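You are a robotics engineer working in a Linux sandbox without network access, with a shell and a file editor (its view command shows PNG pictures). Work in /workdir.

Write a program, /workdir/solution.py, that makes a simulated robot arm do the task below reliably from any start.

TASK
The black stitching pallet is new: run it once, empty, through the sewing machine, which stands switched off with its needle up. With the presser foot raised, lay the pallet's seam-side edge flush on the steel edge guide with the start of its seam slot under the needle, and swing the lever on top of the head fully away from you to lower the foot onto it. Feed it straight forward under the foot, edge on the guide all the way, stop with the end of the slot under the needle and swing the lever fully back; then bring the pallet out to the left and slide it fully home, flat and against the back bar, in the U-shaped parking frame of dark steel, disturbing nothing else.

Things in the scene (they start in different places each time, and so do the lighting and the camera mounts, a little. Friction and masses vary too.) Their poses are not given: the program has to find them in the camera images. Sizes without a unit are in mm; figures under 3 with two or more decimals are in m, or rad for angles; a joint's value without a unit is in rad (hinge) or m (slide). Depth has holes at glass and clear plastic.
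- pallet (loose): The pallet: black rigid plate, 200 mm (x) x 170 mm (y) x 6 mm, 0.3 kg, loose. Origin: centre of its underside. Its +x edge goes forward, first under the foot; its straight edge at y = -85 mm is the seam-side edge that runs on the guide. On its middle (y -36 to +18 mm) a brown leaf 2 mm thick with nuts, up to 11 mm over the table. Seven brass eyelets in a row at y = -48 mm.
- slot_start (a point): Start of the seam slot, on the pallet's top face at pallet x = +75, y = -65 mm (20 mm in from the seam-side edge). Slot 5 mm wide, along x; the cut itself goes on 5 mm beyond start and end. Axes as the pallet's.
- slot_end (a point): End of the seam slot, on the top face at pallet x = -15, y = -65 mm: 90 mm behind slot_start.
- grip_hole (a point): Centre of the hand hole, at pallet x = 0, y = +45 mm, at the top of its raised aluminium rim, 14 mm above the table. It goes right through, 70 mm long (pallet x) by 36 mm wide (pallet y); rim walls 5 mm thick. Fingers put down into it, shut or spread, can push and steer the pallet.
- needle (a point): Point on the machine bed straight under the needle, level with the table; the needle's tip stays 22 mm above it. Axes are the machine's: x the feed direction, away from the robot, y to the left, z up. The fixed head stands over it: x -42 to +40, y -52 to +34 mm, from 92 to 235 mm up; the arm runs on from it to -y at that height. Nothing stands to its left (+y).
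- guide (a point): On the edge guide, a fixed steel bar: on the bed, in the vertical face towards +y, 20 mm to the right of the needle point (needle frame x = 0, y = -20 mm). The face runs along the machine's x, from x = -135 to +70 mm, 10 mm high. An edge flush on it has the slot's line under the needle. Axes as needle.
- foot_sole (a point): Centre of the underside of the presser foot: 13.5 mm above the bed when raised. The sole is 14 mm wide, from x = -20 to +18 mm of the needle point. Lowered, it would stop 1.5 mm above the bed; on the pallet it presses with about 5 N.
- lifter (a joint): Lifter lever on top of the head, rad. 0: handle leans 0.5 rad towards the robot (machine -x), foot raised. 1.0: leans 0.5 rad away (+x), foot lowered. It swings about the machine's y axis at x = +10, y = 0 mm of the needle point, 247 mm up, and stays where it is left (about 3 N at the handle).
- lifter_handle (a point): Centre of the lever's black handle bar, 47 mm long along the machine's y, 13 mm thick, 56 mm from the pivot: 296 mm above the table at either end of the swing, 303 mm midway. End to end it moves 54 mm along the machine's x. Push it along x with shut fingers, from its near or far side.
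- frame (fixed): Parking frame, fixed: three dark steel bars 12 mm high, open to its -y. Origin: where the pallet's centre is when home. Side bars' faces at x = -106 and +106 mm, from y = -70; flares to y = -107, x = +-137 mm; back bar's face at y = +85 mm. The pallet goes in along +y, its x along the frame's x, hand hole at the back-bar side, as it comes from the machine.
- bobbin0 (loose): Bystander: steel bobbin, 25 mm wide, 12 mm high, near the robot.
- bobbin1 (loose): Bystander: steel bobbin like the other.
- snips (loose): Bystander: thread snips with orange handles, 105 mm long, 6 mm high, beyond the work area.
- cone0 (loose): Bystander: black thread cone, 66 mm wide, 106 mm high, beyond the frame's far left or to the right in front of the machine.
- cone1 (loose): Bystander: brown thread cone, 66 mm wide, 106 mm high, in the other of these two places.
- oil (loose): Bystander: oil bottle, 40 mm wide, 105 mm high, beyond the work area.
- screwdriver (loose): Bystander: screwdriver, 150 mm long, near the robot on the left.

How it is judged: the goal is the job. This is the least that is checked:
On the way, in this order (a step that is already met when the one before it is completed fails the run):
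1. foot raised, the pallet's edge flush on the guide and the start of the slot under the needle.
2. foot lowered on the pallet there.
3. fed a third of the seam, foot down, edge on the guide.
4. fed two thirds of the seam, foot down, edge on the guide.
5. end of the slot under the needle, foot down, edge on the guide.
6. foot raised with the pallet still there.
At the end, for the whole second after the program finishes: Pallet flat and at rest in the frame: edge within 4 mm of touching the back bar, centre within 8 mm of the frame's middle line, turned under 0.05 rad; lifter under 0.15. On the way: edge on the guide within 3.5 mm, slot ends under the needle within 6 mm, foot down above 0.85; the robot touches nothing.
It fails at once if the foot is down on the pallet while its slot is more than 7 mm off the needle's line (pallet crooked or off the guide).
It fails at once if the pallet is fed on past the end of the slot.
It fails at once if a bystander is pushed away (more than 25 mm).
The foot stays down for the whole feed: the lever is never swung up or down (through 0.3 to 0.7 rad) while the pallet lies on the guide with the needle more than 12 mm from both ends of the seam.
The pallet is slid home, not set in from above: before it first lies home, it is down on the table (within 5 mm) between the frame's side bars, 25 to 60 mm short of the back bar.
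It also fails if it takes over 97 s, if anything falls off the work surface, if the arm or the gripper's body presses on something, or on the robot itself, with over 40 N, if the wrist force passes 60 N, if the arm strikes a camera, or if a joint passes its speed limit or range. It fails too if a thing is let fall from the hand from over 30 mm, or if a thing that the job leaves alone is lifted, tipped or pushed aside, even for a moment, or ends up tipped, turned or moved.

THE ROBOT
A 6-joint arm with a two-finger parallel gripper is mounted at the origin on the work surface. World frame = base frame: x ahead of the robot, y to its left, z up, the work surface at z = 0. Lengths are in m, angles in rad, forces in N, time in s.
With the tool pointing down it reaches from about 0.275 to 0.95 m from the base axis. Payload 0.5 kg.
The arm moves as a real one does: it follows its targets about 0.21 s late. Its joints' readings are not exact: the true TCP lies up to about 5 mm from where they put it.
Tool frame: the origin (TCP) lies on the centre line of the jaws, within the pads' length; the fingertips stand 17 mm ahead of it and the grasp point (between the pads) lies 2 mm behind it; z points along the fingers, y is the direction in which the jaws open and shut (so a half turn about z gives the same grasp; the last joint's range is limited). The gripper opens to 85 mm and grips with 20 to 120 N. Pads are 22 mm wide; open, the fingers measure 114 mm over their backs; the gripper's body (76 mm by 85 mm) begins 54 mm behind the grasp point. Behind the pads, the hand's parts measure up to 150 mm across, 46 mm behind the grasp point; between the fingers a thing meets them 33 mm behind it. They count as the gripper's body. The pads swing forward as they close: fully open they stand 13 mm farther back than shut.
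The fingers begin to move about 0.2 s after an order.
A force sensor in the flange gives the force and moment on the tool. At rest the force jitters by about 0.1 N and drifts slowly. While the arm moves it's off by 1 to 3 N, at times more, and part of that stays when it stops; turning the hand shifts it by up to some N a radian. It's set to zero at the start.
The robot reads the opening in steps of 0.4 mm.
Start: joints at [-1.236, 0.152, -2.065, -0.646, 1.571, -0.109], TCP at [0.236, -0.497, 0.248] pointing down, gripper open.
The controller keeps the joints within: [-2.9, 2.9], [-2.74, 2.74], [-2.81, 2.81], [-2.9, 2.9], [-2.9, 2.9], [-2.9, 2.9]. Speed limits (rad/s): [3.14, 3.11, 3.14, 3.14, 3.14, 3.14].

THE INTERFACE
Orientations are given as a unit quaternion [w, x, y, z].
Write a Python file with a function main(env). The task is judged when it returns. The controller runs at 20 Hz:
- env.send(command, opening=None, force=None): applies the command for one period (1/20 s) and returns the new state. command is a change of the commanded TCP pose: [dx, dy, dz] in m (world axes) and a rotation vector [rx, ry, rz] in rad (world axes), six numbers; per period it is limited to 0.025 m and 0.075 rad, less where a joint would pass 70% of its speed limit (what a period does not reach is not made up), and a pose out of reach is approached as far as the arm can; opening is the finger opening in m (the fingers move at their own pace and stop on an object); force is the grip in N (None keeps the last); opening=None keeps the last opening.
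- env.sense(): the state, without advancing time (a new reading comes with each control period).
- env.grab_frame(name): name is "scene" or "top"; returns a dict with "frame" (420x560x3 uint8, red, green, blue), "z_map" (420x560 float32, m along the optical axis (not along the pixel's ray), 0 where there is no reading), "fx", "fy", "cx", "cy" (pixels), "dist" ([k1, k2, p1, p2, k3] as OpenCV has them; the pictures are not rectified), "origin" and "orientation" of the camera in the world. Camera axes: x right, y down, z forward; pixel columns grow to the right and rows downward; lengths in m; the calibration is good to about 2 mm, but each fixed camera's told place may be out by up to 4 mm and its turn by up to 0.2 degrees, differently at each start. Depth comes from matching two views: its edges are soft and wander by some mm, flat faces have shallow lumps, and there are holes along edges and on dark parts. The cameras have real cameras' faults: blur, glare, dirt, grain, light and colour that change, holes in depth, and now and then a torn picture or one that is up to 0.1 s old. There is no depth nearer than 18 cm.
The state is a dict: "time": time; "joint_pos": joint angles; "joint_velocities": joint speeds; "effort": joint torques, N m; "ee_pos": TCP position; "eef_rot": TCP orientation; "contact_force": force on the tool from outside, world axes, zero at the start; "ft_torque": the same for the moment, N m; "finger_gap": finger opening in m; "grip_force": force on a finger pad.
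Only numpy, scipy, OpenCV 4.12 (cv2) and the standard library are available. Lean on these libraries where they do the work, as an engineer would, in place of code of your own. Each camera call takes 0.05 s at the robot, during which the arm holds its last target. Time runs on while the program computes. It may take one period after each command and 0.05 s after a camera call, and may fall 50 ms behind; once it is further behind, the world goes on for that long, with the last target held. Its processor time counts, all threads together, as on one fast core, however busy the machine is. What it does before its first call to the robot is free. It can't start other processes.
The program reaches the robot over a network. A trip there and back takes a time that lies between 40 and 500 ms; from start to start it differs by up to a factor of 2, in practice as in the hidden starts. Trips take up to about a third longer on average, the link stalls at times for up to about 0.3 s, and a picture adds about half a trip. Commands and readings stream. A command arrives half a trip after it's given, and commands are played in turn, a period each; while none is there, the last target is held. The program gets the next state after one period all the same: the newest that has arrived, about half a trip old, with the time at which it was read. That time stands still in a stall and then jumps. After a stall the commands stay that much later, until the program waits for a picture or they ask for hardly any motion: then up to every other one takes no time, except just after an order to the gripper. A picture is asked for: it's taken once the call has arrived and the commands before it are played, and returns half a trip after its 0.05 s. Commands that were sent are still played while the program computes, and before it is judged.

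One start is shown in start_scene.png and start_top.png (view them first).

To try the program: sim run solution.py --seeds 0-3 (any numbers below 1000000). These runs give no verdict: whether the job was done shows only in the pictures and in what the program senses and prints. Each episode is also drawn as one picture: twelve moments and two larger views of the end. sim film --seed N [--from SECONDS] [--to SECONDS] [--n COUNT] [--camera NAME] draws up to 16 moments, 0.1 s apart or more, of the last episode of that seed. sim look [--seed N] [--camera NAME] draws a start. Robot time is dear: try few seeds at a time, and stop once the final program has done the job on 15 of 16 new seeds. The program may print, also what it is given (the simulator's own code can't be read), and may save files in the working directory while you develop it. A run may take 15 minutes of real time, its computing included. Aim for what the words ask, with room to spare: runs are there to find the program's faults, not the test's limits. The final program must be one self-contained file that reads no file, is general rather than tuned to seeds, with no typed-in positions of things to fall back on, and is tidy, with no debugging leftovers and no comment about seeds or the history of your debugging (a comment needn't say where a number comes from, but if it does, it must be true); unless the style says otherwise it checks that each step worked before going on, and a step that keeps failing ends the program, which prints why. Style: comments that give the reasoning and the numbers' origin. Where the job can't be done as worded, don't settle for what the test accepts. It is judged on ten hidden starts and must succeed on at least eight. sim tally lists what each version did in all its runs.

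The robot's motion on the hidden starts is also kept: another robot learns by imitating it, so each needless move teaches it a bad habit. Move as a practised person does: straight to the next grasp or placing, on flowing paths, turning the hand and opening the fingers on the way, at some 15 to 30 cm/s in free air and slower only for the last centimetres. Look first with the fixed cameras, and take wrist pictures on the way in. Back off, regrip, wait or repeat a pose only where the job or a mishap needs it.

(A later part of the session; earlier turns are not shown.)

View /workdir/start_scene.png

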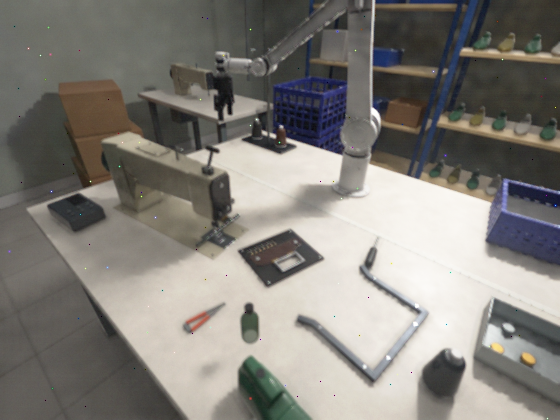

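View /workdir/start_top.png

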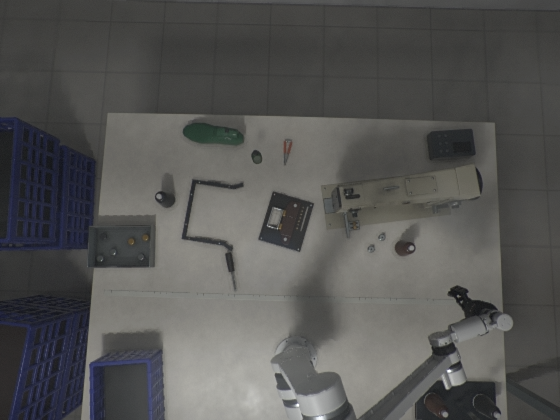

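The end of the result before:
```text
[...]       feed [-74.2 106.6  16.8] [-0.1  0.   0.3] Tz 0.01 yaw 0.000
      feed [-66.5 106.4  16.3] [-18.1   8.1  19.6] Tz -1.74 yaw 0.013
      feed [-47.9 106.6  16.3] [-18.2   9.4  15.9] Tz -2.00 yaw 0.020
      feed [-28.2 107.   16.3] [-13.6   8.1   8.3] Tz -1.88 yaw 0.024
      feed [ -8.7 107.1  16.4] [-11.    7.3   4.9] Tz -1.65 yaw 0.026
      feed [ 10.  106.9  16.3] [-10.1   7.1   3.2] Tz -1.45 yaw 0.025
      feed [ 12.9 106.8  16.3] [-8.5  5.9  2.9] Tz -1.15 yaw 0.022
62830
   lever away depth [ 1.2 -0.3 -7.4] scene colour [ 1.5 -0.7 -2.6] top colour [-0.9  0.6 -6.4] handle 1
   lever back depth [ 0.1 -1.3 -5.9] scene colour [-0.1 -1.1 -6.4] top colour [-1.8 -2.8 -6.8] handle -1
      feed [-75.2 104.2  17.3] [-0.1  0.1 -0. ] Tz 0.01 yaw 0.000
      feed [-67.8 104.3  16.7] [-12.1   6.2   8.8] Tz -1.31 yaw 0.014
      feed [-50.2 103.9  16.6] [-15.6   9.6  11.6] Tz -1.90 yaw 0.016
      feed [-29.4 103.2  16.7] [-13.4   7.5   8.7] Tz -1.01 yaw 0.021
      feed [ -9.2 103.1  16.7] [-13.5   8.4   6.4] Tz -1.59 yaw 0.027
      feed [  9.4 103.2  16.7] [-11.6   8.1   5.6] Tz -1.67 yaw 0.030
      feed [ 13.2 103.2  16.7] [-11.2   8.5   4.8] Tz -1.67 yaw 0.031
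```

```bash
cd /workdir; md5sum solution.py; sim run solution.py --seeds 200-207 | tee f1.txt | grep -v "drawn\|printed"
```

```text
70dd6c0e60936947c1605bc327f90ac9  solution.py
seed 200: ran (38.12 s, 0.49 s of it while the program computed)
  peaks (forces smoothed over 0.04 s; joint_speed as a share of its limit): {'wrist_N': 22.82, 'joint_speed': 0.25}
     10.1 s  seam start: +1.5 mm along the bar, gap +1.5 mm, turned -0.015 rad
     14.2 s  lever away: pushed to +1.3 mm of its expected stop
     22.0 s  seam end: -0.6 mm along the bar, gap -0.5 mm, turned -0.002 rad
     26.3 s  lever back: pushed to +0.8 mm of its expected stop
     35.5 s  parked: -2.4 mm along the bar, gap +0.2 mm, turned +0.001 rad
    Done: the pallet has been through the machine and is parked.
seed 201: ran (39.29 s, 0.49 s of it while the program computed)
  peaks (forces smoothed over 0.04 s; joint_speed as a share of its limit): {'wrist_N': 28.94, 'joint_speed': 0.25}
     11.0 s  seam start: +1.1 mm along the bar, gap -1.5 mm, turned +0.006 rad
     15.3 s  lever away: pushed to +1.9 mm of its expected stop
     23.1 s  seam end: -1.1 mm along the bar, gap +0.5 mm, turned +0.002 rad
     27.2 s  lever back: pushed to +0.0 mm of its expected stop
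     36.4 s  parked: -2.6 mm along the bar, gap +0.2 mm, turned -0.002 rad
    Done: the pallet has been through the machine and is parked.
seed 202: ran (37.33 s, 0.35 s of it while the program computed)
  peaks (forces smoothed over 0.04 s; joint_speed as a share of its limit): {'wrist_N': 18.99, 'joint_speed': 0.26}
      9.9 s  seam start: +1.1 mm along the bar, gap -0.5 mm, turned -0.005 rad
     14.0 s  lever away: pushed to +0.3 mm of its expected stop
     21.3 s  seam end: +0.7 mm along the bar, gap -0.1 mm, turned -0.004 rad
     25.7 s  lever back: pushed to +1.6 mm of its expected stop
     34.7 s  parked: -2.7 mm along the bar, gap -0.7 mm, turned -0.005 rad
    Done: the pallet has been through the machine and is parked.
seed 203: ran (38.1 s, 0.53 s of it while the program computed)
  peaks (forces smoothed over 0.04 s; joint_speed as a share of its limit): {'wrist_N': 26.68, 'joint_speed': 0.26}
     10.2 s  seam start: +1.7 mm along the bar, gap -1.4 mm, turned -0.007 rad
     14.3 s  lever away: pushed to -0.3 mm of its expected stop
     21.9 s  seam end: -0.1 mm along the bar, gap +1.2 mm, turned +0.015 rad
     26.3 s  lever back: pushed to +1.0 mm of its expected stop
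     35.5 s  parked: -2.0 mm along the bar, gap +0.6 mm, turned +0.002 rad
    Done: the pallet has been through the machine and is parked.
seed 204: ran (37.75 s, 0.38 s of it while the program computed)
  peaks (forces smoothed over 0.04 s; joint_speed as a share of its limit): {'wrist_N': 26.44, 'joint_speed': 0.27}
     10.2 s  seam start: +2.0 mm along the bar, gap -0.4 mm, turned -0.005 rad
     14.4 s  lever away: pushed to +1.2 mm of its expected stop
     22.0 s  seam end: -1.2 mm along the bar, gap +0.6 mm, turned +0.011 rad
     26.2 s  lever back: pushed to +0.2 mm of its expected stop
     35.0 s  parked: -1.6 mm along the bar, gap +0.4 mm, turned +0.008 rad
    Done: the pallet has been through the machine and is parked.
seed 205: ran (37.35 s, 0.33 s of it while the program computed)
  peaks (forces smoothed over 0.04 s; joint_speed as a share of its limit): {'wrist_N': 18.78, 'joint_speed': 0.28}
     10.1 s  seam start: +1.5 mm along the bar, gap -1.0 mm, turned +0.002 rad
     14.0 s  lever away: pushed to +0.4 mm of its expected stop
     21.4 s  seam end: -1.2 mm along the bar, gap +0.9 mm, turned +0.006 rad
     25.8 s  lever back: pushed to +1.1 mm of its expected stop
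     34.6 s  parked: -2.1 mm along the bar, gap +0.3 mm, turned +0.002 rad
    Done: the pallet has been through the machine and is parked.
seed 206: ran (37.33 s, 0.32 s of it while the program computed)
  peaks (forces smoothed over 0.04 s; joint_speed as a share of its limit): {'wrist_N': 20.86, 'joint_speed': 0.24}
     10.1 s  seam start: +1.1 mm along the bar, gap +0.9 mm, turned +0.012 rad
     14.3 s  lever away: pushed to +1.1 mm of its expected stop
     21.6 s  seam end: -0.3 mm along the bar, gap -0.7 mm, turned +0.012 rad
     25.7 s  lever back: pushed to +0.5 mm of its expected stop
     34.7 s  parked: -0.9 mm along the bar, gap +0.3 mm, turned +0.006 rad
    Done: the pallet has been through the machine and is parked.
seed 207: ran (40.88 s, 0.42 s of it while the program computed)
  peaks (forces smoothed over 0.04 s; joint_speed as a share of its limit): {'wrist_N': 33.89, 'joint_speed': 0.26}
     10.7 s  seam start: +3.4 mm along the bar, gap +1.3 mm, turned +0.027 rad
     11.6 s  seam start: +3.1 mm along the bar, gap +0.6 mm, turned +0.027 rad
     12.5 s  seam start: +2.4 mm along the bar, gap +1.2 mm, turned +0.040 rad
     17.2 s  lever away: pushed to +2.7 mm of its expected stop
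     24.8 s  seam end: -2.2 mm along the bar, gap +2.4 mm, turned +0.021 rad
     28.9 s  lever back: pushed to -0.9 mm of its expected stop
     38.2 s  parked: -1.1 mm along the bar, gap +1.3 mm, turned +0.013 rad
    Done: the pallet has been through the machine and is parked.
8 run
```

```bash
cd /workdir; sim run dev.py --seeds 207 | tee out.txt | grep -v "^seed.*drawn"; n=$(grep saved out.txt | awk '{print $2}'); python3 evl.py $n; sed -i 's|sorted(glob.glob("data/r_\*"))|["data/r_%s.pkl"%a for a in sys.argv[1:]]|' v12.py; python3 v12.py $n; python3 v13.py $n; python3 - <<E
import pickle,numpy as np
from per import *
from edge import edgefit
log,pics,ev,m,fr,o=pickle.load(open("data/r_$n.pkl",'rb'))
v=View([p[2] for p in pics[:3]]); q=fit(v,PALLET,coarse(v,PALLET)[1]); print(q,edgefit(v,q),edgefit(View([pics[3][2]]),q),fit(v,GUIDE,m),m)
for c,tr,s in log:
    if 9.3<s["time"]<13 : print("%.2f"%s["time"],(s["contact_force"][:2]@rot2(m[2])).round(1),s["ft_torque"][2].round(2),end=" | ")
E
```

View /workdir/pics/r.png

```text
seed 207: ran (40.23 s, 0.4 s of it while the program computed)
  peaks (forces smoothed over 0.04 s; joint_speed as a share of its limit): {'wrist_N': 30.77, 'joint_speed': 0.26}
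  printed:
      0.8 s  pallet [ 0.5173  0.0359 -0.1452] machine [ 0.5831 -0.1738  0.0284] frame [0.5488 0.3559 0.0237]   hold [ 0. 45.]
     11.1 s  seam start: +1.3 mm along the bar, gap +0.8 mm, turned +0.021 rad   hold [ 1.6 44.5]
     15.3 s  lever away: pushed to +1.4 mm of its expected stop   hold [ 1.6 44.5]
     23.4 s  seam end: -2.3 mm along the bar, gap +2.3 mm, turned +0.021 rad   hold [ 2.3 41.3]
     27.5 s  lever back: pushed to -0.2 mm of its expected stop   hold [ 2.3 41.3]
     37.1 s  parked: +0.1 mm along the bar, gap +1.5 mm, turned +0.016 rad   hold [ 1.6 41.3]
    Done: the pallet has been through the machine and is parked.
    saved 58311
1 run
58311
   lever away depth [ 2.   1.  22.9] scene colour [ 1.7  1.8 19. ] top colour [ 3.2  2.4 18.3] handle 1
   lever back depth [-1.   2.6 17.5] scene colour [-1.7  2.1 17.1] top colour [-0.4  4.8 23.6] handle -1
   end depth [-0.3 -1.1 22.8] scene colour [-1.2 -4.8 11.3] top colour [ 36.8 -37.7  54.4] handle -1
      feed [-72.1 108.2  16.9] [-0.1  0.3 -0. ] Tz -0.01 yaw 0.000
      feed [-67.9 107.8  16.4] [-18.8   7.3  20.1] Tz -1.81 yaw 0.011
      feed [-49.2 108.2  16.3] [-21.9  10.4  20.8] Tz -2.41 yaw 0.019
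      feed [-29.7 108.7  16.4] [-17.3  11.1  10.2] Tz -2.34 yaw 0.023
      feed [ -9.8 109.   16.5] [-12.4  10.2   5. ] Tz -2.04 yaw 0.026
      feed [  9.9 108.8  16.5] [-10.6   8.2   2.8] Tz -1.78 yaw 0.023
      feed [ 14.2 108.6  16.5] [-10.4   7.9   1.8] Tz -1.58 yaw 0.020
data/r_58311.pkl
  8.8 hold x: depth 2.1 colour 1.7 circle 2.1 [ -61.5  211.6 -149.1] [ -61.   212.2 -149.6]
  11.1 hold x: depth 1.7 colour 0.6 circle 3.1 [-73.8  65.7  23.3] [-72.8  66.2  24.7]
  20.7 hold x: depth 1.2 colour 0.9 circle 2.6 [-73.4  64.8  34.5] [-73.   66.3  20.1]
  23.3 hold x: depth 2.5 colour 2.1 circle 1.5 [12.5 67.5 27.4] [12.9 67.2 23.6]
  32.7 hold x: depth 1.2 colour 0.9 circle 2.2 [13.  67.4 24.2] [13.3 67.6 24.2]
[ 0.51700102  0.03598525 -0.14418556] [ 0.51830334  0.0364279  -0.13934555] [ 0.51629345  0.03356667 -0.13669916] [ 0.58246349 -0.17254061  0.03283836] [ 0.5831197  -0.17381409  0.02840297]
9.35 [-1.9  0.4] 0.03 | 9.40 [-1.5 -0.4] 0.02 | 9.45 [-1.9  0.2] 0.04 | 9.49 [-2.8  0. ] 0.04 | 9.56 [0.2 0.6] 0.04 | 9.61 [-0.3 -0.5] 0.03 | 9.65 [ 0.2 -0.3] 0.04 | 9.68 [ 0.3 -0.7] 0.03 | 9.75 [ 0.3 -0.7] 0.04 | 9.79 [-0.3 -0.1] 0.05 | 9.86 [0. 1.] 0.04 | 9.90 [-0.3  0.4] 0.04 | 9.95 [-0.9  1.5] 0.05 | 9.98 [-1.7  0.9] 0.05 | 10.05 [-1.4 -0.6] 0.06 | 10.09 [ 0.  -0.4] 0.05 | 10.10 [-0.1  0. ] 0.05 | 10.20 [-1.4  0.6] 0.05 | 10.25 [-1.1  0.3] 0.05 | 10.31 [-1.1 -0.4] 0.05 | 10.33 [-0.7 -0.3] 0.04 | 10.40 [-0.8 -0.1] 0.05 | 10.45 [-1.1  0.3] 0.05 | 10.49 [-0.9 -0.6] 0.05 | 10.55 [-1.1 -0.5] 0.06 | 10.60 [-1.5 -0.1] 0.05 | 10.65 [-2.4 -1. ] 0.02 | 10.70 [-1.5 -1. ] 0.01 | 10.75 [-1.3  0.5] -0.04 | 10.80 [-0.5  4.7] -0.21 | 10.83 [0.1 6.5] -0.27 | 10.90 [0.9 8.7] -0.37 | 11.17 [ 1.8 13.1] -0.49 | 11.22 [ 2.1 13. ] -0.43 | 11.26 [ 2.3 12.9] -0.38 | 11.31 [ 2.4 12.8] -0.35 | 11.37 [ 1.9 11.6] -0.34 | 11.42 [ 1.7 11.4] -0.34 | 11.47 [ 1.7 11.3] -0.34 | 11.51 [ 1.7 11.5] -0.33 | 11.57 [1.4 9.4] -0.17 | 11.62 [-0.3 -0.9] -0.0 | 11.67 [-1.3 -0.7] 0.01 | 11.71 [-1.2 -0.7] 0.01 |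 11.76 [-1.5 -0.5] 0.0 | 11.81 [-1.1 -0.4] 0.01 | 11.88 [-1.4 -0.3] 0.01 | 11.91 [-0.3 -0.4] 0.0 | 11.94 [-0.9 -0.7] 0.01 | 12.02 [-1.2 -0.2] 0.0 | 12.07 [-0.6 -1.1] -0.01 | 12.12 [-0.  -0.5] -0.01 | 12.18 [ 0.4 -1.9] -0.01 | 12.22 [ 0.1 -0.9] -0.0 | 12.28 [ 0.2 -0.8] -0.0 | 12.32 [-0.3 -0.9] -0.0 | 12.34 [-0.6 -1.5] -0.01 | 12.42 [-0.7  0.1] -0.0 | 12.46 [-0.6 -1.9] -0.02 | 12.53 [-1.   0.3] -0.01 | 12.57 [-2.5 -0.4] -0.01 | 12.62 [-0.6 -1.4] -0.01 | 12.67 [-1.6 -1.5] -0.0 | 12.71 [-0.  -1.1] -0.0 | 12.77 [-0.3 -0.9] -0.0 | 12.82 [-1.6 -0.7] 0.01 | 12.88 [-3.2 -1. ] -0.01 | 12.91 [-2.6  0.5] 0.01 | 12.97 [-1.1  0.7] 0.0 |
```

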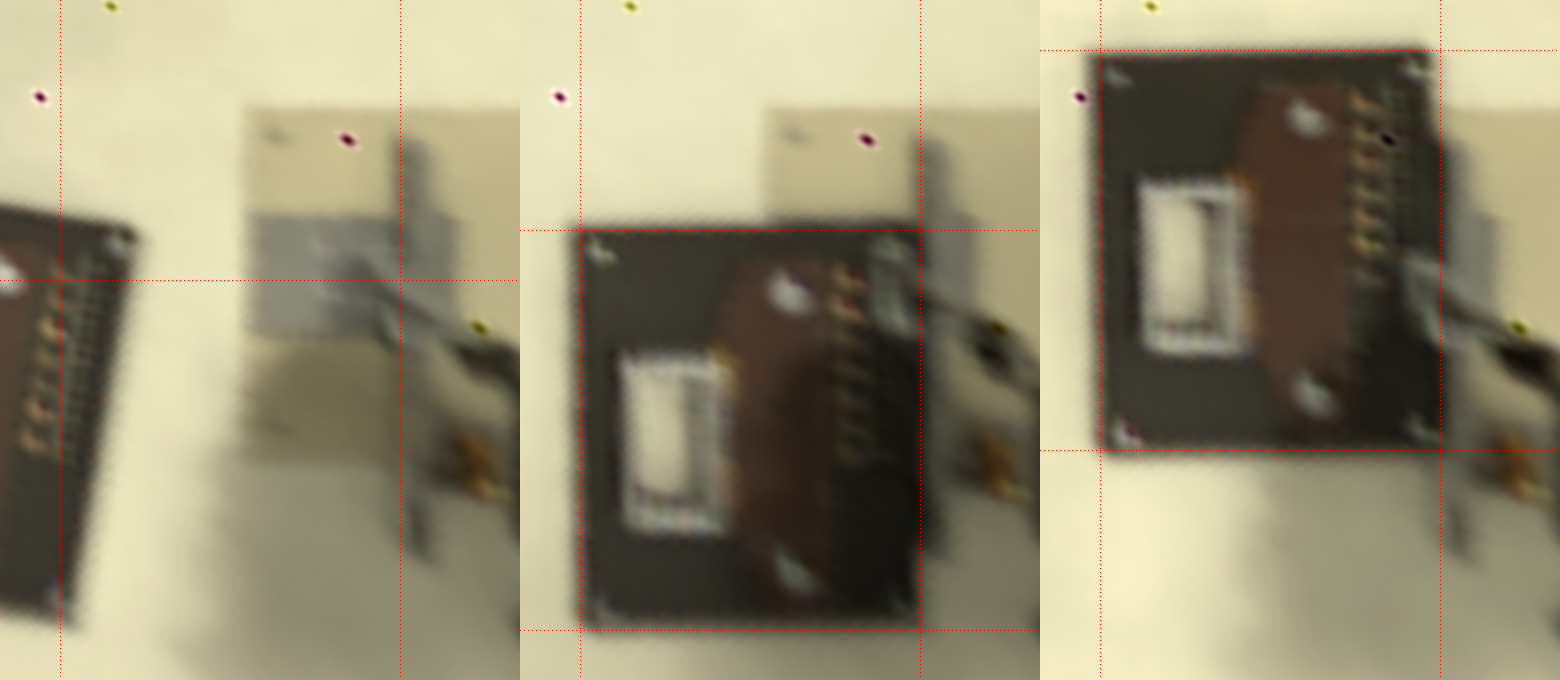

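```bash
cd /workdir; cat > v14.py <<'E'
from edge import *
import pickle,sys,solution as S,glob
for p in sorted(glob.glob("data/r_*")):
    log,pics,ev,m,fr,o=pickle.load(open(p,'rb'))
    class E:
        def grab_frame(s,n): return s.f
    e=E(); e.f=pics[0][2]; c=S.Camera(e); fx=S.placed(S.GUIDE,m)+S.placed(S.FRAME,fr); out=[]
    L=[p for p in pics[3:] if p[0]=="scene" and p[1]["ee_pos"][2]<.025]
    for n,s,f in L[:2]+L[-1:]:
        e.f=f; P=c.look(); j=Rotation.from_quat(s["eef_rot"],scalar_first=True).apply([0,-1,0]); h=np.r_[s["ee_pos"],np.arctan2(j[1],j[0])]
        q=c.fit(P,S.PALLET,np.r_[h[:2]-S.turn(h[3])@S.HOLE,h[3]],fx)
        q2=fit(View([f]),PALLET,q,it=12) if not out else q
        qc=edgefit(View([f]),q) if len(out)<2 else q
        out.append("depth %+3.0f (%+3.0f) colour %+3.0f"%((q[2]-h[3])*1000,(q2[2]-h[3])*1000,(qc[2]-h[3])*1000))
    s=L[1][1]; b=[x for c_,t,x in log if s["time"]-1.1<x["time"]<s["time"]-.8]; F=(s["contact_force"]-np.median([x["contact_force"] for x in b],0))[:2]@rot2(m[2]); T=s["ft_torque"][2]-np.median([x["ft_torque"][2] for x in b])
    print(p[7:12],"first grip:",out[0],"| guide:",out[1],"CoP %+4.0f N %.0f"%((T-.13*F[0])/F[1]*1000,F[1]),"| frame",out[2][:9])
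E
python3 v14.py
```

```text
57517 first grip: depth  +1 ( +2) colour  +9 | guide: depth  +1 ( +1) colour  +6 CoP  -24 N 11 | frame depth  +5
57525 first grip: depth  +2 ( +2) colour  +7 | guide: depth  +7 ( +7) colour  +4 CoP  -43 N 12 | frame depth  -2
58311 first grip: depth +24 (+22) colour +24 | guide: depth +22 (+22) colour +23 CoP  -65 N 14 | frame depth +20
60016 first grip: depth  -9 (-15) colour  -4 | guide: depth +18 (+18) colour  -8 CoP   -5 N 14 | frame depth  +9
60750 first grip: depth -12 (-10) colour  -7 | guide: depth  -1 ( -1) colour  -4 CoP  -11 N 15 | frame depth  -4
60763 first grip: depth  -2 ( -2) colour  -0 | guide: depth +13 (+13) colour  +5 CoP  -57 N 12 | frame depth  -2
60953 first grip: depth +19 ( +9) colour  +2 | guide: depth  +3 ( +3) colour  +0 CoP  -58 N 12 | frame depth  -9
60986 first grip: depth  +2 ( +4) colour -10 | guide: depth  +5 ( +5) colour  -8 CoP  +29 N 11 | frame depth  -0
61932 first grip: depth  -7 ( -7) colour -15 | guide: depth -23 (-23) colour -10 CoP  +74 N 12 | frame depth -10
62827 first grip: depth  -1 ( +2) colour  -6 | guide: depth  -4 ( -4) colour  -2 CoP  +83 N 10 | frame depth  +4
62830 first grip: depth +17 (+14) colour  +2 | guide: depth  +6 ( +6) colour  +5 CoP  -51 N 12 | frame depth +15
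62859 first grip: depth  -4 (-15) colour -13 | guide: depth -24 (-24) colour  -5 CoP  +95 N 10 | frame depth +17
62908 first grip: depth  -2 ( -3) colour  -8 | guide: depth  -7 ( -7) colour -18 CoP  +23 N 15 | frame depth  +3
```

```bash
cd /workdir; cp solution.py v_prev.py; python3 - <<'E'
s=open("solution.py").read()
def between(a,b,new):
    global s
    assert s.count(a)==1,(a,s.count(a)); i=s.index(a); j=s.index(b,i); s=s[:i]+new+s[j:]
def rep(a,b):
    global s
    assert s.count(a)==1,(a,s.count(a)); s=s.replace(a,b)
rep('''        self.forces = deque([self.state["contact_force"]], maxlen=5)
''','''        self.loads = deque([self.load], maxlen=5)
''')
rep('''    @property
    def force(self):
        return np.median(self.forces, axis=0)
''','''    @property
    def load(self):
        """The newest force on the hand, and torque about the vertical."""
        return np.append(self.state["contact_force"], self.state["ft_torque"][2])

    @property
    def steady_load(self):
        return np.median(self.loads, axis=0)
''')
rep('self.forces.append(self.state["contact_force"])','self.loads.append(self.load)')
rep("its direction, and force and torque read before it","its direction, and the load read before it")
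rep("(self.force[2] - self.unloaded - 2)","(self.steady_load[2] - self.unloaded - 2)")
between("            forward, force, torque = self.braced","    def send(",'''            forward, before = self.braced
            wanted = 110 * MM * (before - self.steady_load)[:3] @ forward + 0.1
            rate[3] = 0.04 * (wanted - (before - self.load)[3])
        return rate

    def brace(self, forward):
        self.braced = forward, self.load

''')
rep("and 0.2 N m more.","and 0.1 N m more.")
rep("self.target, self.force, np.append","self.target, self.steady_load, np.append")
rep('(before - self.state["contact_force"]) @ direction','(before - self.load)[:3] @ direction')
rep('-self.state["contact_force"] @ heading','-self.load[:3] @ heading')
rep("unloaded = arm.force[2]","unloaded = arm.steady_load[2]")
rep("resists with under 20 N (measured)","resists with up to 22 N (measured)")
rep('''        self.hold = HOLE        #''','''        self.yaw_trim = 0.0     # the arm's yaw reading less the yaw of the pallet that it holds
        self.hold = HOLE        #''')
rep('''        return hand_pose(pose, centre + self.hold, self.arm.target[2])
''','''        return hand_pose(pose, centre + self.hold, self.arm.target[2]) + (0, 0, 0, self.yaw_trim)

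    def over_hole(self, pallet, z):
        """The hand pose that centres the fingers over the hand hole of a pallet at this pose."""
        return hand_pose(pallet, HOLE - self.offset, z) + (0, 0, 0, self.yaw_trim)
''')
rep('''        above = hand_pose(self.pallet, HOLE, 0.14)
        self.grip([(above, FREE_SPEED, 0.08)], LIGHT_GRIP)''','''        self.grip([(self.over_hole(self.pallet, 0.14), FREE_SPEED, 0.08)], LIGHT_GRIP)''')
rep("        x, y, _, yaw = self.arm.pose\n","        x, y, _, yaw = self.arm.pose - (0, 0, 0, self.yaw_trim)\n")
rep("hole = hand_pose(self.pallet, HOLE - self.offset, arm.target[2])","hole = self.over_hole(self.pallet, arm.target[2])")
rep("over_hole = hand_pose(machine, to_local(machine, self.pallet[:2]) + HOLE - self.offset, LEVER_Z)","over_hole = self.over_hole(np.append(self.pallet[:2], machine[2]), LEVER_Z)")
between("    def slide_to_stop(","        # The arm's error changes",'''    def slide_to_bar(self, pose, centre, push, approach):
        """Slide the pallet to a point of a frame, the last of the way along that frame's y
        (push = +1 or -1) until its edge meets a bar.  Returns the load read before they met."""
        # The camera places the pallet to about 2 mm; feel for the bar from 4 mm short.
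        short = self.holding(pose, centre - (0, push * 4 * MM))
        self.arm.move(approach + [(short, SLIDE_SPEED / 2, 0)], end_speed=BAR_TOUCH)
        free = self.arm.steady_load
        self.arm.touch(axis(pose, 0, push), 14 * MM, BAR_TOUCH)
        return free

    def square_on_guide(self, free):
        """Turn the pallet until its edge lies flush; the arm's yaw can read 0.02 rad out (measured).

        The torque tells where along the edge the guide pushes.  If one end touches alone, that is
        60 mm behind the hand (the guide's end) or 100 mm ahead (the pallet's corner).  A push from
        well between the two means that both ends touch."""
        arm, edge = self.arm, PALLET_HALF[1] + HOLE[1]
        for _ in range(round(2.0 / PERIOD)):
            load = arm.load - free
            friction, pressure = load[:2] @ turn(self.machine[2])
            torque = load[3] - edge * friction
            where = torque / max(pressure, 3)
            if pressure > 4 and -30 * MM < where < 40 * MM:
                return
            # Yield to the torque, pivoting about the end that touches, and keep some 9 N on the guide.
            twist = np.clip(self.yaw_trim + 0.06 * torque * PERIOD, -0.04, 0.04) - self.yaw_trim
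            outward = -where * twist + 0.5 * MM * (pressure - 9) * PERIOD
            self.yaw_trim += twist
            arm.send(arm.target + np.append(axis(self.machine, 0, outward), twist))
        raise JobError("the pallet's edge does not come flush with the guide")

    def lay_on_guide(self):
        # Finish turning 30 mm out, so that the edge and not a corner meets the guide.
        turned = self.holding(self.machine, SEAM_START + (0, 30 * MM))
        self.square_on_guide(self.slide_to_bar(self.machine, SEAM_START, -1, [(turned, SLIDE_SPEED, 20 * MM)]))
        self.confirm("seam start", self.machine, SEAM_START, -1, 3 * MM)
''')
rep('''        self.slide_to_stop("parked", self.frame, np.zeros(2), +1, 6 * MM, legs + [inside])
''','''        self.slide_to_bar(self.frame, np.zeros(2), +1, legs + [inside])
        self.confirm("parked", self.frame, np.zeros(2), +1, 6 * MM)
''')
between("        # Aiming 1 mm into the guide keeps","        arm.settle()\n        # With much",'''        # Aiming 1 mm into the guide keeps the edge on it.  Under the foot's drag the fingers give: about
        # 1 mm back, 1 mm down and 0.02 rad in twist (measured).  The hand allows for that from the
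        # outset, and bracing adds twist if the drag calls for more.
        lean, back, give = np.array([0, -1 * MM]), np.array([1 * MM, 0]), np.array([0, 0, 0.8 * MM, 0.02])
        arm.brace(axis(self.machine, 1, 0))
        arm.move([(self.holding(self.machine, SEAM_START + lean + (8 * MM, 0)) + give, FEED_SPEED, 4 * MM),
                  (self.holding(self.machine, SEAM_END + lean + back) + give, FEED_SPEED, 0)])
''')
rep("# A light grip lets a bar turn the pallet flush with itself.  The foot's drag,","# The lightest grip is ample for sliding the 3 N pallet.  The foot's drag,")
open("solution.py","w").write(s)
E
sed -i 's/"   hold %s"%(self.hold\*1000).round(1)/"   hold %s trim %.3f"%((self.hold*1000).round(1),self.yaw_trim)/' wrap.py; grep -n "\.force\b\|forces" solution.py; cat solution.py wrap.py > dev.py; (sim run dev.py --seeds 207; sim run dev.py --seeds 100-101) | tee out.txt | grep -v "^seed.*drawn"; python3 evl.py $(grep saved out.txt | awk '{print $2}') | grep -v "   end"
```

```text
seed 207: ran (42.08 s, 0.38 s of it while the program computed)
  peaks (forces smoothed over 0.04 s; joint_speed as a share of its limit): {'wrist_N': 25.24, 'joint_speed': 0.26}
  printed:
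      0.8 s  pallet [ 0.5173  0.0359 -0.1452] machine [ 0.5831 -0.1738  0.0284] frame [0.5488 0.3559 0.0237]   hold [ 0. 45.] trim 0.000
     12.5 s  seam start: +1.4 mm along the bar, gap +0.0 mm, turned +0.004 rad   hold [ 2.7 44.2] trim -0.040
     16.6 s  lever away: pushed to +0.2 mm of its expected stop   hold [ 2.7 44.2] trim -0.040
     24.6 s  seam end: -0.6 mm along the bar, gap +0.4 mm, turned +0.002 rad   hold [ 2.3 41.4] trim -0.040
     28.9 s  lever back: pushed to +0.7 mm of its expected stop   hold [ 2.3 41.4] trim -0.040
     38.9 s  parked: +0.5 mm along the bar, gap +0.2 mm, turned +0.008 rad   hold [ 2.8 41.1] trim -0.040
    Done: the pallet has been through the machine and is parked.
    saved 58311
1 run
seed 100: ran (42.07 s, 0.59 s of it while the program computed)
  peaks (forces smoothed over 0.04 s; joint_speed as a share of its limit): {'wrist_N': 25.18, 'joint_speed': 0.24}
  printed:
      0.8 s  pallet [0.5298 0.04   0.26  ] machine [ 0.6193 -0.168  -0.1416] frame [ 0.5525  0.3323 -0.0616]   hold [ 0. 45.] trim 0.000
     11.6 s  seam start: -0.7 mm along the bar, gap -0.6 mm, turned -0.011 rad   hold [ 0.2 44.4] trim 0.032
     15.8 s  lever away: pushed to +1.2 mm of its expected stop   hold [ 0.2 44.4] trim 0.032
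     24.0 s  seam end: -3.3 mm along the bar, gap -0.9 mm, turned -0.003 rad   hold [ 1.8 38.3] trim 0.032
     24.9 s  seam end: +0.0 mm along the bar, gap -0.7 mm, turned -0.022 rad   hold [ 1.9 38.1] trim 0.032
     29.0 s  lever back: pushed to -0.7 mm of its expected stop   hold [ 1.9 38.1] trim 0.032
     38.7 s  parked: -0.5 mm along the bar, gap +0.2 mm, turned -0.002 rad   hold [ 1.6 40.3] trim 0.032
    Done: the pallet has been through the machine and is parked.
    saved 61932
seed 101: ran (39.71 s, 0.34 s of it while the program computed)
  peaks (forces smoothed over 0.04 s; joint_speed as a share of its limit): {'wrist_N': 20.49, 'joint_speed': 0.26}
  printed:
      0.8 s  pallet [ 0.4971  0.0504 -0.0845] machine [ 0.6291 -0.1789  0.0403] frame [0.5711 0.3344 0.0553]   hold [ 0. 45.] trim 0.000
     11.2 s  seam start: +2.0 mm along the bar, gap +0.2 mm, turned -0.010 rad   hold [-3.5 44.4] trim 0.000
     15.2 s  lever away: pushed to +0.3 mm of its expected stop   hold [-3.5 44.4] trim 0.000
     23.0 s  seam end: -1.0 mm along the bar, gap -1.3 mm, turned -0.010 rad   hold [-2.8 40.2] trim 0.000
     27.1 s  lever back: pushed to +0.4 mm of its expected stop   hold [-2.8 40.2] trim 0.000
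     36.6 s  parked: -2.6 mm along the bar, gap -0.1 mm, turned -0.004 rad   hold [-0.7 38.8] trim 0.000
    Done: the pallet has been through the machine and is parked.
    saved 62908
2 run
58311
   lever away depth [ 1.6 -1.1 10.2] scene colour [ 1.6  0.2 -4.8] top colour [ 2.8  3.1 -2.2] handle 1
   lever back depth [-0.8  0.7 -8. ] scene colour [-1.4 -0.3 -7.1] top colour [-1.5  1.1 -0.3] handle -1
      feed [-70.9 107.4  17. ] [-0.3  0.1  0.1] Tz -0.01 yaw -0.040
      feed [-64.9 107.2  16.6] [-7.1  4.   1.9] Tz -1.07 yaw -0.030
      feed [-47.  107.2  16.5] [-9.3  4.7  4.2] Tz -1.34 yaw -0.025
      feed [-27.  107.1  16.5] [-9.   4.9  3.2] Tz -1.35 yaw -0.025
      feed [ -7.3 107.   16.4] [-9.3  3.8  3.2] Tz -1.28 yaw -0.024
      feed [ 11.8 106.8  16.4] [-7.9  4.1  2.9] Tz -1.21 yaw -0.024
      feed [ 16.1 106.8  16.4] [-8.5  4.   3.7] Tz -1.19 yaw -0.024
61932
   lever away depth [ 1.2 -0.4 -6.4] scene colour [-0.2  0.3 -6.8] top colour [ 0.1  0.2 -4.7] handle 1
   lever back depth [ -0.1  -0.4 -14.9] scene colour [  0.4  -0.8 -12.3] top colour [ 2.5  1.8 -6.1] handle -1
      feed [-75.2 104.4  16.6] [-0.4  0.1 -0.1] Tz -0.01 yaw 0.031
      feed [-69.4 104.4  16.1] [-14.    6.1   6.8] Tz -1.21 yaw 0.042
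      feed [-50.6 104.1  16. ] [-18.   10.4  10.4] Tz -1.72 yaw 0.045
      feed [-31.4 103.8  15.9] [-19.5  13.1  12.7] Tz -1.89 yaw 0.046
      feed [-11.2 103.1  16. ] [-16.3  10.4   7.1] Tz -1.11 yaw 0.055
      feed [  7.8 102.6  16. ] [-13.5   8.3   3.3] Tz -0.94 yaw 0.064
      feed [ 12.1 102.5  16. ] [-14.3   9.6   4.9] Tz -1.80 yaw 0.071
      feed [ 14.5 102.5  16. ] [-14.1   9.3   4.6] Tz -1.80 yaw 0.071
      feed [ 15.4 102.5  16. ] [-12.7  10.    4.1] Tz -1.47 yaw 0.069
62908
   lever away depth [  2.   -0.4 -18.8] scene colour [ 2.   1.1 -4.2] top colour [ -0.4   2.  -15.3] handle 1
   lever back depth [-0.  -1.9 -6.5] scene colour [-0.7  1.5 -4.2] top colour [-2.5  1.8 -5.9] handle -1
      feed [-76.6 104.6  16.4] [-0.4 -0.2  0.1] Tz 0.00 yaw -0.000
      feed [-69.  104.4  16. ] [-7.1  4.9  3. ] Tz -1.05 yaw 0.012
      feed [-50.6 104.4  16. ] [-7.9  5.8  4.3] Tz -1.19 yaw 0.016
      feed [-30.3 104.2  16. ] [-6.3  5.8  3.8] Tz -1.11 yaw 0.017
      feed [-11. 104.  16.] [-6.1  4.8  2.6] Tz -1.00 yaw 0.017
      feed [  8.  103.8  15.9] [-5.3  3.4  2.4] Tz -0.88 yaw 0.017
      feed [ 10.5 103.8  15.9] [-5.9  3.1  1.9] Tz -0.84 yaw 0.017
```

```bash
cd /workdir; python3 v12.py 58311 61932; python3 - <<E
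import pickle,numpy as np
from per import *
np.set_printoptions(precision=1,suppress=True)
for n,a,b in(("58311",10.6,12.9),("61932",10.3,12)):
  log,pics,ev,m,fr,o=pickle.load(open("data/r_%s.pkl"%n,'rb'));print(n)
  for c,tr,s in log[::2]:
    j=Rotation.from_quat(s["eef_rot"],scalar_first=True).apply([0,-1,0])
    if a<s["time"]<b: print("%.2f"%s["time"],(s["ee_pos"][:2]-m[:2])@rot2(m[2])*1000,(c[:2]-m[:2])@rot2(m[2])*1000,(s["contact_force"][:2]@rot2(m[2])),s["contact_force"][2].round(1),s["ft_torque"][2].round(2),"cmd %.3f yaw %.3f"%(c[3]-m[2],np.arctan2(j[1],j[0])-m[2]))
E
```

```text
data/r_58311.pkl
  8.8 hold x: depth 2.1 colour 1.7 circle 2.1 [ -61.5  211.6 -149.1] [ -61.   212.2 -149.6]
  12.5 hold x: depth 0.7 colour 0.1 circle 4.1 [-73.3  64.6   8.9] [-72.7  65.    4.5]
  22.0 hold x: depth 1.1 colour 0.5 circle 3.7 [-73.7  65.1  -4. ] [-73.1  64.5   2.4]
  24.6 hold x: depth 0.6 colour 1.5 circle 2.1 [14.5 64.9  3.8] [13.6 64.6 -1.5]
  34.5 hold x: depth 0.9 colour 0.7 circle 2.2 [14.1 64.3  1.3] [14.4 65.  -5.8]
data/r_61932.pkl
  8.5 hold x: depth -1.0 colour -1.7 circle -1.4 [-116.8  193.4  392.8] [-116.4  194.4  389.3]
  11.6 hold x: depth 1.4 colour 1.2 circle 0.9 [-75.5  64.6 -10.9] [-75.3  64.8  -5.9]
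  21.2 hold x: depth 0.5 colour 1.5 circle 0.7 [-74.5  65.    0.2] [-75.5  64.3  -4.1]
  23.9 hold x: depth 2.7 colour 3.4 circle -1.3 [12.  64.2 -3.7] [11.4 64.1 -4.4]
  24.8 hold x: depth 2.8 colour 3.3 circle -2.2 [ 15.3  64.3 -18.1] [14.8 64.  -4.1]
  34.1 hold x: depth 1.6 colour 1.3 circle -1.1 [14.1 64.3 -2.2] [14.4 64.4 -0.2]
58311
10.70 [-73.2 111.8] [-72.9 107.1] [-1.5 -1. ] -2.6 0.01 cmd 0.000 yaw 0.000
10.80 [-72.6 110.7] [-72.9 105.6] [-0.5  4.7] -2.3 -0.21 cmd 0.000 yaw -0.000
10.90 [-72.5 110.6] [-72.9 110.6] [0.9 8.7] -1.4 -0.37 cmd 0.000 yaw 0.000
11.01 [-72.3 110.4] [-72.9 110.4] [ 1.2 12.9] -0.7 -0.49 cmd -0.004 yaw 0.001
11.10 [-72.2 110.3] [-72.9 110.2] [ 1.9 13.6] -0.8 -0.5 cmd -0.008 yaw 0.001
11.20 [-72.2 110.3] [-72.9 110.1] [ 2.3 12.7] -0.8 -0.38 cmd -0.013 yaw -0.000
11.29 [-72.1 110.3] [-72.9 110. ] [ 3.4 12.2] -0.9 -0.18 cmd -0.018 yaw -0.003
11.40 [-71.9 110.2] [-72.9 109.8] [ 3.9 12. ] -0.8 0.04 cmd -0.022 yaw -0.007
11.49 [-71.6 110. ] [-72.9 109.7] [ 3.5 10.7] -0.5 0.11 cmd -0.025 yaw -0.011
11.61 [-71.2 109.9] [-72.9 109.7] [4.3 9. ] -0.3 0.23 cmd -0.027 yaw -0.015
11.71 [-70.9 109.7] [-72.9 109.5] [4.  8.1] -1.3 0.27 cmd -0.030 yaw -0.019
11.79 [-70.7 109.6] [-72.9 109.3] [4.6 7.3] -1.5 0.29 cmd -0.031 yaw -0.021
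11.91 [-70.8 109.4] [-72.9 109. ] [3.2 6.8] -1.9 0.19 cmd -0.034 yaw -0.025
12.00 [-70.9 109.3] [-72.9 108.8] [3.1 6.3] -1.6 0.19 cmd -0.036 yaw -0.026
12.10 [-71.  109.2] [-72.9 108.5] [3.3 5.7] -1.5 0.21 cmd -0.037 yaw -0.028
12.21 [-71.1 109.2] [-72.9 108.2] [2.7 5.5] -1.3 0.26 cmd -0.039 yaw -0.030
12.31 [-71.1 109.2] [-72.9 107.9] [2.9 5.3] -1.6 0.35 cmd -0.040 yaw -0.031
12.62 [-71.1 109.2] [-71.2 109.2] [1.9 5.6] 0.7 0.52 cmd -0.033 yaw -0.033
12.72 [-71.1 109.2] [-71.2 109.2] [1.9 5.6] 0.7 0.53 cmd -0.033 yaw -0.033
12.82 [-71.1 109.2] [-71.2 109.2] [-0.6  6.2] 1.1 0.54 cmd -0.033 yaw -0.033
61932
10.37 [-75.4 113.6] [-75.8 108.9] [-2.2  2. ] 0.6 0.0 cmd 0.000 yaw 0.000
10.47 [-75.3 112.2] [-75.8 107.4] [-2.1  1.9] 1.9 0.0 cmd 0.000 yaw 0.000
10.56 [-75.2 110.9] [-75.8 105.9] [-1.7  2.6] 2.9 -0.01 cmd 0.000 yaw 0.000
10.65 [-75.1 109.8] [-75.8 104.4] [-2.9  5.3] 4.8 0.0 cmd 0.000 yaw 0.001
10.76 [-75.1 109.6] [-75.8 109.7] [-6.1  9.8] 7.4 -0.03 cmd 0.000 yaw 0.002
10.87 [-75.1 109.4] [-75.8 109.5] [-8.1 13.5] 8.8 -0.01 cmd 0.004 yaw 0.003
10.97 [-75.1 109.3] [-75.8 109.3] [-9.5 14.5] 9.4 0.02 cmd 0.009 yaw 0.004
11.07 [-75.1 109.3] [-75.8 109.1] [-9.6 14.5] 9.3 0.02 cmd 0.015 yaw 0.004
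11.17 [-75.1 109.3] [-75.8 108.8] [-9.3 14.8] 9.6 0.01 cmd 0.022 yaw 0.004
11.27 [-75.1 109.2] [-75.8 108.7] [-8.5 11.8] 8.5 -0.07 cmd 0.028 yaw 0.006
11.37 [-75.1 109. ] [-75.8 108.4] [-6.6  9.9] 7.6 -0.28 cmd 0.032 yaw 0.011
11.70 [-75.1 108.7] [-75.1 108.9] [-6.5  8.8] 6.3 -0.77 cmd 0.021 yaw 0.024
11.80 [-75.1 108.7] [-75.1 108.9] [-6.2  7.9] 6.2 -0.66 cmd 0.021 yaw 0.026
11.88 [-75.1 108.7] [-75.1 108.9] [-6.5  7.8] 5.9 -0.58 cmd 0.021 yaw 0.025
```

```bash
cd /workdir; python3 - <<'E'
from ed import edit
edit(("round(2.0 / PERIOD)","round(3.0 / PERIOD)"),
('''            if pressure > 4 and -30 * MM < where < 40 * MM:
                return
''','''            if pressure > 4 and -35 * MM < where < 50 * MM:
                yaw = arm.pose[3]
                arm.send(np.append(arm.target[:3], yaw))
                # Keep the correction for the later steps, less the grip's own twist under this
                # torque (about 40 N m/rad, measured).
                self.yaw_trim = yaw - self.machine[2] + load[3] / 40
                return
'''),
('''            twist = np.clip(self.yaw_trim + 0.06 * torque * PERIOD, -0.04, 0.04) - self.yaw_trim
''','''            so_far = arm.target[3] - self.machine[2]
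            twist = np.clip(so_far + 0.08 * torque * PERIOD, -0.06, 0.06) - so_far
'''),
("            self.yaw_trim += twist\n",""))
E
awk 'length>120' solution.py; cat solution.py wrap.py > dev.py; (sim run dev.py --seeds 207; sim run dev.py --seeds 100;  sim run dev.py --seeds 4) | tee out.txt | grep -v "^seed.*drawn"; N=$(grep saved out.txt | awk '{print $2}'); python3 evl.py $N | grep -v "   end"; python3 v12.py $N
```

```text
seed 207: ran (42.67 s, 0.43 s of it while the program computed)
  peaks (forces smoothed over 0.04 s; joint_speed as a share of its limit): {'wrist_N': 25.24, 'joint_speed': 0.26}
  printed:
      0.8 s  pallet [ 0.5173  0.0359 -0.1452] machine [ 0.5831 -0.1738  0.0284] frame [0.5488 0.3559 0.0237]   hold [ 0. 45.] trim 0.000
     12.2 s  seam start: +3.1 mm along the bar, gap -0.1 mm, turned +0.008 rad   hold [ 0.3 44.3] trim -0.023
     13.1 s  seam start: +1.7 mm along the bar, gap -1.3 mm, turned -0.001 rad   hold [ 1.9 45.5] trim -0.023
     17.4 s  lever away: pushed to +1.0 mm of its expected stop   hold [ 1.9 45.5] trim -0.023
     25.4 s  seam end: -0.2 mm along the bar, gap +1.1 mm, turned +0.007 rad   hold [ 2.8 39.9] trim -0.023
     29.8 s  lever back: pushed to +1.2 mm of its expected stop   hold [ 2.8 39.9] trim -0.023
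     39.6 s  parked: -0.6 mm along the bar, gap +0.0 mm, turned +0.002 rad   hold [ 2.9 41.8] trim -0.023
    Done: the pallet has been through the machine and is parked.
    saved 58311
1 run
seed 100: ran (41.3 s, 0.59 s of it while the program computed)
  peaks (forces smoothed over 0.04 s; joint_speed as a share of its limit): {'wrist_N': 25.2, 'joint_speed': 0.24}
  printed:
      0.8 s  pallet [0.5298 0.04   0.26  ] machine [ 0.6193 -0.168  -0.1416] frame [ 0.5525  0.3323 -0.0616]   hold [ 0. 45.] trim 0.000
     11.7 s  seam start: -0.5 mm along the bar, gap +0.2 mm, turned -0.019 rad   hold [ 1.2 43.5] trim 0.001
     15.7 s  lever away: pushed to +0.1 mm of its expected stop   hold [ 1.2 43.5] trim 0.001
     23.9 s  seam end: -1.8 mm along the bar, gap -1.3 mm, turned -0.008 rad   hold [ 0.9 40.6] trim 0.001
     28.3 s  lever back: pushed to +0.8 mm of its expected stop   hold [ 0.9 40.6] trim 0.001
     37.8 s  parked: -1.3 mm along the bar, gap -0.1 mm, turned -0.004 rad   hold [ 2.3 41.3] trim 0.001
    Done: the pallet has been through the machine and is parked.
    saved 61932
1 run
seed 4: ran (39.36 s, 0.49 s of it while the program computed)
  peaks (forces smoothed over 0.04 s; joint_speed as a share of its limit): {'wrist_N': 25.1, 'joint_speed': 0.27}
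  printed:
      0.7 s  pallet [ 0.5122  0.0322 -0.2203] machine [ 0.6283 -0.172  -0.1306] frame [ 0.5636  0.3415 -0.0066]   hold [ 0. 45.] trim 0.000
     10.7 s  seam start: +1.1 mm along the bar, gap -0.7 mm, turned -0.001 rad   hold [-1.3 43.6] trim -0.004
     14.7 s  lever away: pushed to +0.1 mm of its expected stop   hold [-1.3 43.6] trim -0.004
     22.4 s  seam end: -1.6 mm along the bar, gap -1.8 mm, turned +0.009 rad   hold [-0.9 41.1] trim -0.004
     26.6 s  lever back: pushed to +0.3 mm of its expected stop   hold [-0.9 41.1] trim -0.004
     36.2 s  parked: -1.4 mm along the bar, gap +0.4 mm, turned +0.006 rad   hold [ 1.  41.9] trim -0.004
    Done: the pallet has been through the machine and is parked.
    saved 62830
1 run
58311
   lever away depth [  1.6   0.  -12.3] scene colour [ 1.6  0.4 -5. ] top colour [ 2.5  2.4 -4.6] handle 1
   lever back depth [-0.1  1.1  9.1] scene colour [-0.4  0.1 -2.5] top colour [-1.3  3.6  8.4] handle -1
      feed [-71.4 106.   17.5] [-0.1 -0.2 -0.1] Tz -0.00 yaw -0.023
      feed [-64.8 106.1  17. ] [-10.1   3.9   3.6] Tz -1.04 yaw -0.012
      feed [-46.5 106.4  16.9] [-10.6   5.6   4.2] Tz -1.23 yaw -0.006
      feed [-26.7 106.3  16.8] [-9.7  5.   3.9] Tz -1.24 yaw -0.005
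      feed [ -7.6 106.2  16.8] [-9.8  4.4  3.2] Tz -1.15 yaw -0.005
      feed [ 12.2 106.1  16.7] [-9.5  3.9  3.1] Tz -1.07 yaw -0.005
      feed [ 16.9 106.1  16.7] [-10.3   4.3   4.7] Tz -1.10 yaw -0.004
61932
   lever away depth [  0.5   0.2 -12.1] scene colour [-0.8 -0.2 -7.8] top colour [-0.9  1.7 -5.3] handle 1
   lever back depth [ -2.2  -0.5 -18.4] scene colour [ -1.5  -0.9 -14.2] top colour [-2.1  0.5 -7. ] handle -1
      feed [-74.5 106.1  16.4] [ 0.1 -0.   0.2] Tz -0.01 yaw 0.001
      feed [-67.6 105.3  16. ] [-6.4  3.1  3.5] Tz -0.67 yaw 0.014
      feed [-49.3 105.   15.9] [-13.2   6.6   9.9] Tz -0.91 yaw 0.016
      feed [-30.4 104.7  15.8] [-15.4  10.5  12.9] Tz -1.07 yaw 0.017
      feed [-11.4 104.5  15.9] [-14.4  10.5  11. ] Tz -1.85 yaw 0.023
      feed [  8.7 104.3  15.9] [-11.9   9.6   7.7] Tz -2.19 yaw 0.026
      feed [ 13.3 104.3  15.9] [-10.    9.    3.6] Tz -1.37 yaw 0.020
62830
   lever away depth [ 1.6 -0.5 -8.9] scene colour [ 1.5 -0.7 -2.9] top colour [ 1.1  0.4 -5.6] handle 1
   lever back depth [-1.4 -0.8  6.7] scene colour [-1.9 -1.4 -8.1] top colour [ -4.4  -1.  -10.3] handle -1
      feed [-75.1 105.2  17.2] [ 0.3 -0.1  0.1] Tz 0.01 yaw -0.004
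      feed [-67.6 105.2  16.9] [-8.1  6.   2.8] Tz -1.16 yaw 0.007
      feed [-49.3 104.8  16.6] [-12.6  10.1   7.9] Tz -1.56 yaw 0.008
      feed [-28.4 104.6  16.6] [-11.6   9.9   6. ] Tz -1.58 yaw 0.008
      feed [ -9.1 104.5  16.6] [-11.4   8.8   5.5] Tz -1.58 yaw 0.008
      feed [  9.5 104.3  16.6] [-10.1   9.8   5.1] Tz -1.57 yaw 0.008
      feed [ 12.  104.3  16.6] [-10.2   8.8   4.4] Tz -1.48 yaw 0.008
data/r_58311.pkl
  8.8 hold x: depth 2.1 colour 1.7 circle 2.1 [ -61.5  211.6 -149.1] [ -61.   212.2 -149.6]
  12.2 hold x: depth -0.4 colour 0.3 circle 4.1 [-72.2  64.7   6.2] [-72.9  65.3  -1.8]
  13.1 hold x: depth 1.1 colour 0.6 circle 4.5 [-73.5  63.3  -4.2] [-73.1  65.1  -1.2]
  22.7 hold x: depth 1.6 colour 1.1 circle 2.8 [-74.   64.1   5.5] [-73.5  64.4   1.9]
  25.3 hold x: depth 2.3 colour 2.0 circle 1.9 [14.4 66.5  1.1] [14.8 65.5  4. ]
  35.1 hold x: depth 0.6 colour 1.5 circle 1.7 [16.1 65.8 -1.2] [15.2 65.3  1.2]
data/r_61932.pkl
  8.6 hold x: depth -1.2 colour -1.6 circle -1.1 [-116.5  193.3  404.8] [-116.6  194.4  387.4]
  11.6 hold x: depth 1.0 colour 1.1 circle 0.2 [-75.4  65.3 -19.6] [-75.5  65.1  -6.7]
  21.2 hold x: depth 0.3 colour 0.5 circle 0.3 [-74.8  66.  -10.7] [-75.   65.7 -10.6]
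  23.9 hold x: depth 0.7 colour 1.8 circle -1.3 [13.4 63.8 -6.4] [12.3 64.2 -9.8]
  33.5 hold x: depth 0.0 colour 0.7 circle -0.9 [13.7 63.5 -3.7] [ 13.   64.2 -14.1]
data/r_62830.pkl
  8.3 hold x: depth -2.3 colour -1.1 circle 0.4 [-139.1  187.2  -72.4] [-140.2  188.7  -87.4]
  10.7 hold x: depth -1.8 colour -1.5 circle -0.9 [-73.6  64.4  -1.9] [-73.8  63.6   6.6]
  19.8 hold x: depth -2.7 colour -1.7 circle -1.5 [-72.6  64.2  -3. ] [-73.6  63.9   3.1]
  22.4 hold x: depth -1.1 colour -0.6 circle -0.8 [13.4 63.2  6.8] [12.9 63.8 -1.5]
  31.6 hold x: depth -1.6 colour -1.5 circle -1.7 [12.5 63.4  8.7] [12.4 64.2  1.7]
```

```bash
cd /workdir; md5sum solution.py; sim run solution.py --seeds 300-307 | tee f1.txt | grep -v "drawn\|printed"
```

```text
ab289044e37bf3ef382e2b8ec954fd38  solution.py
seed 300: ran (37.18 s, 0.45 s of it while the program computed)
  peaks (forces smoothed over 0.04 s; joint_speed as a share of its limit): {'wrist_N': 22.13, 'joint_speed': 0.24}
     10.2 s  seam start: +1.7 mm along the bar, gap -1.5 mm, turned +0.006 rad
     14.2 s  lever away: pushed to +0.8 mm of its expected stop
     21.4 s  seam end: -0.7 mm along the bar, gap -0.3 mm, turned +0.004 rad
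     25.6 s  lever back: pushed to -0.0 mm of its expected stop
     34.2 s  parked: -2.0 mm along the bar, gap +0.7 mm, turned -0.002 rad
    Done: the pallet has been through the machine and is parked.
seed 301: ran (41.06 s, 0.38 s of it while the program computed)
  peaks (forces smoothed over 0.04 s; joint_speed as a share of its limit): {'wrist_N': 20.85, 'joint_speed': 0.28}
     11.0 s  seam start: +3.6 mm along the bar, gap -0.6 mm, turned -0.014 rad
     11.8 s  seam start: +3.7 mm along the bar, gap -0.1 mm, turned -0.010 rad
     12.7 s  seam start: +2.0 mm along the bar, gap +0.2 mm, turned +0.002 rad
     17.0 s  lever away: pushed to +2.7 mm of its expected stop
     24.4 s  seam end: -2.8 mm along the bar, gap -0.7 mm, turned -0.016 rad
     25.2 s  seam end: +0.4 mm along the bar, gap -1.1 mm, turned -0.006 rad
     29.4 s  lever back: pushed to -0.5 mm of its expected stop
     38.4 s  parked: +0.6 mm along the bar, gap -0.2 mm, turned -0.013 rad
    Done: the pallet has been through the machine and is parked.
seed 302: ran (38.09 s, 0.5 s of it while the program computed)
  peaks (forces smoothed over 0.04 s; joint_speed as a share of its limit): {'wrist_N': 23.65, 'joint_speed': 0.25}
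     10.2 s  seam start: -0.7 mm along the bar, gap -1.0 mm, turned +0.004 rad
     14.2 s  lever away: pushed to +0.2 mm of its expected stop
     21.8 s  seam end: +0.8 mm along the bar, gap +0.5 mm, turned +0.023 rad
     25.9 s  lever back: pushed to +0.6 mm of its expected stop
     35.2 s  parked: -1.0 mm along the bar, gap -0.7 mm, turned -0.006 rad
    Done: the pallet has been through the machine and is parked.
seed 303: ran (36.74 s, 0.52 s of it while the program computed)
  peaks (forces smoothed over 0.04 s; joint_speed as a share of its limit): {'wrist_N': 20.0, 'joint_speed': 0.25}
     10.0 s  seam start: +2.0 mm along the bar, gap +0.9 mm, turned -0.002 rad
     14.1 s  lever away: pushed to +0.9 mm of its expected stop
     21.4 s  seam end: -0.6 mm along the bar, gap +0.9 mm, turned +0.003 rad
     25.6 s  lever back: pushed to +0.9 mm of its expected stop
     34.1 s  parked: -1.8 mm along the bar, gap +1.1 mm, turned +0.007 rad
    Done: the pallet has been through the machine and is parked.
seed 304: ran (38.93 s, 0.52 s of it while the program computed)
  peaks (forces smoothed over 0.04 s; joint_speed as a share of its limit): {'wrist_N': 25.41, 'joint_speed': 0.24}
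     11.2 s  seam start: +2.3 mm along the bar, gap +0.8 mm, turned +0.003 rad
     15.3 s  lever away: pushed to +1.2 mm of its expected stop
     22.6 s  seam end: -2.3 mm along the bar, gap +0.3 mm, turned -0.016 rad
     26.9 s  lever back: pushed to +0.8 mm of its expected stop
     36.3 s  parked: -3.8 mm along the bar, gap +0.6 mm, turned -0.002 rad
    Done: the pallet has been through the machine and is parked.
seed 305: ran (40.09 s, 0.54 s of it while the program computed)
  peaks (forces smoothed over 0.04 s; joint_speed as a share of its limit): {'wrist_N': 20.64, 'joint_speed': 0.25}
     11.2 s  seam start: +0.5 mm along the bar, gap -1.3 mm, turned +0.009 rad
     15.2 s  lever away: pushed to -1.1 mm of its expected stop
     22.6 s  seam end: -2.6 mm along the bar, gap -1.8 mm, turned +0.009 rad
     23.6 s  seam end: +1.0 mm along the bar, gap -1.4 mm, turned +0.015 rad
     27.9 s  lever back: pushed to +1.6 mm of its expected stop
     37.2 s  parked: -1.7 mm along the bar, gap +0.4 mm, turned -0.003 rad
    Done: the pallet has been through the machine and is parked.
seed 306: ran (39.8 s, 0.51 s of it while the program computed)
  peaks (forces smoothed over 0.04 s; joint_speed as a share of its limit): {'wrist_N': 20.69, 'joint_speed': 0.28}
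     11.1 s  seam start: +3.2 mm along the bar, gap -0.3 mm, turned -0.006 rad
     11.9 s  seam start: +3.1 mm along the bar, gap -0.8 mm, turned -0.006 rad
     12.8 s  seam start: +2.7 mm along the bar, gap -1.8 mm, turned +0.012 rad
     16.9 s  lever away: pushed to +0.7 mm of its expected stop
     24.3 s  seam end: -1.1 mm along the bar, gap -0.4 mm, turned +0.016 rad
     28.4 s  lever back: pushed to +0.6 mm of its expected stop
     37.2 s  parked: -4.1 mm along the bar, gap -0.0 mm, turned +0.009 rad
    Done: the pallet has been through the machine and is parked.
seed 307: ran (38.46 s, 0.42 s of it while the program computed)
  peaks (forces smoothed over 0.04 s; joint_speed as a share of its limit): {'wrist_N': 23.9, 'joint_speed': 0.26}
     10.5 s  seam start: +1.8 mm along the bar, gap +0.4 mm, turned +0.013 rad
     14.7 s  lever away: pushed to +0.6 mm of its expected stop
     22.3 s  seam end: -0.9 mm along the bar, gap +1.1 mm, turned +0.006 rad
     26.6 s  lever back: pushed to +1.6 mm of its expected stop
     35.8 s  parked: -3.2 mm along the bar, gap -0.3 mm, turned -0.004 rad
    Done: the pallet has been through the machine and is parked.
8 run
```

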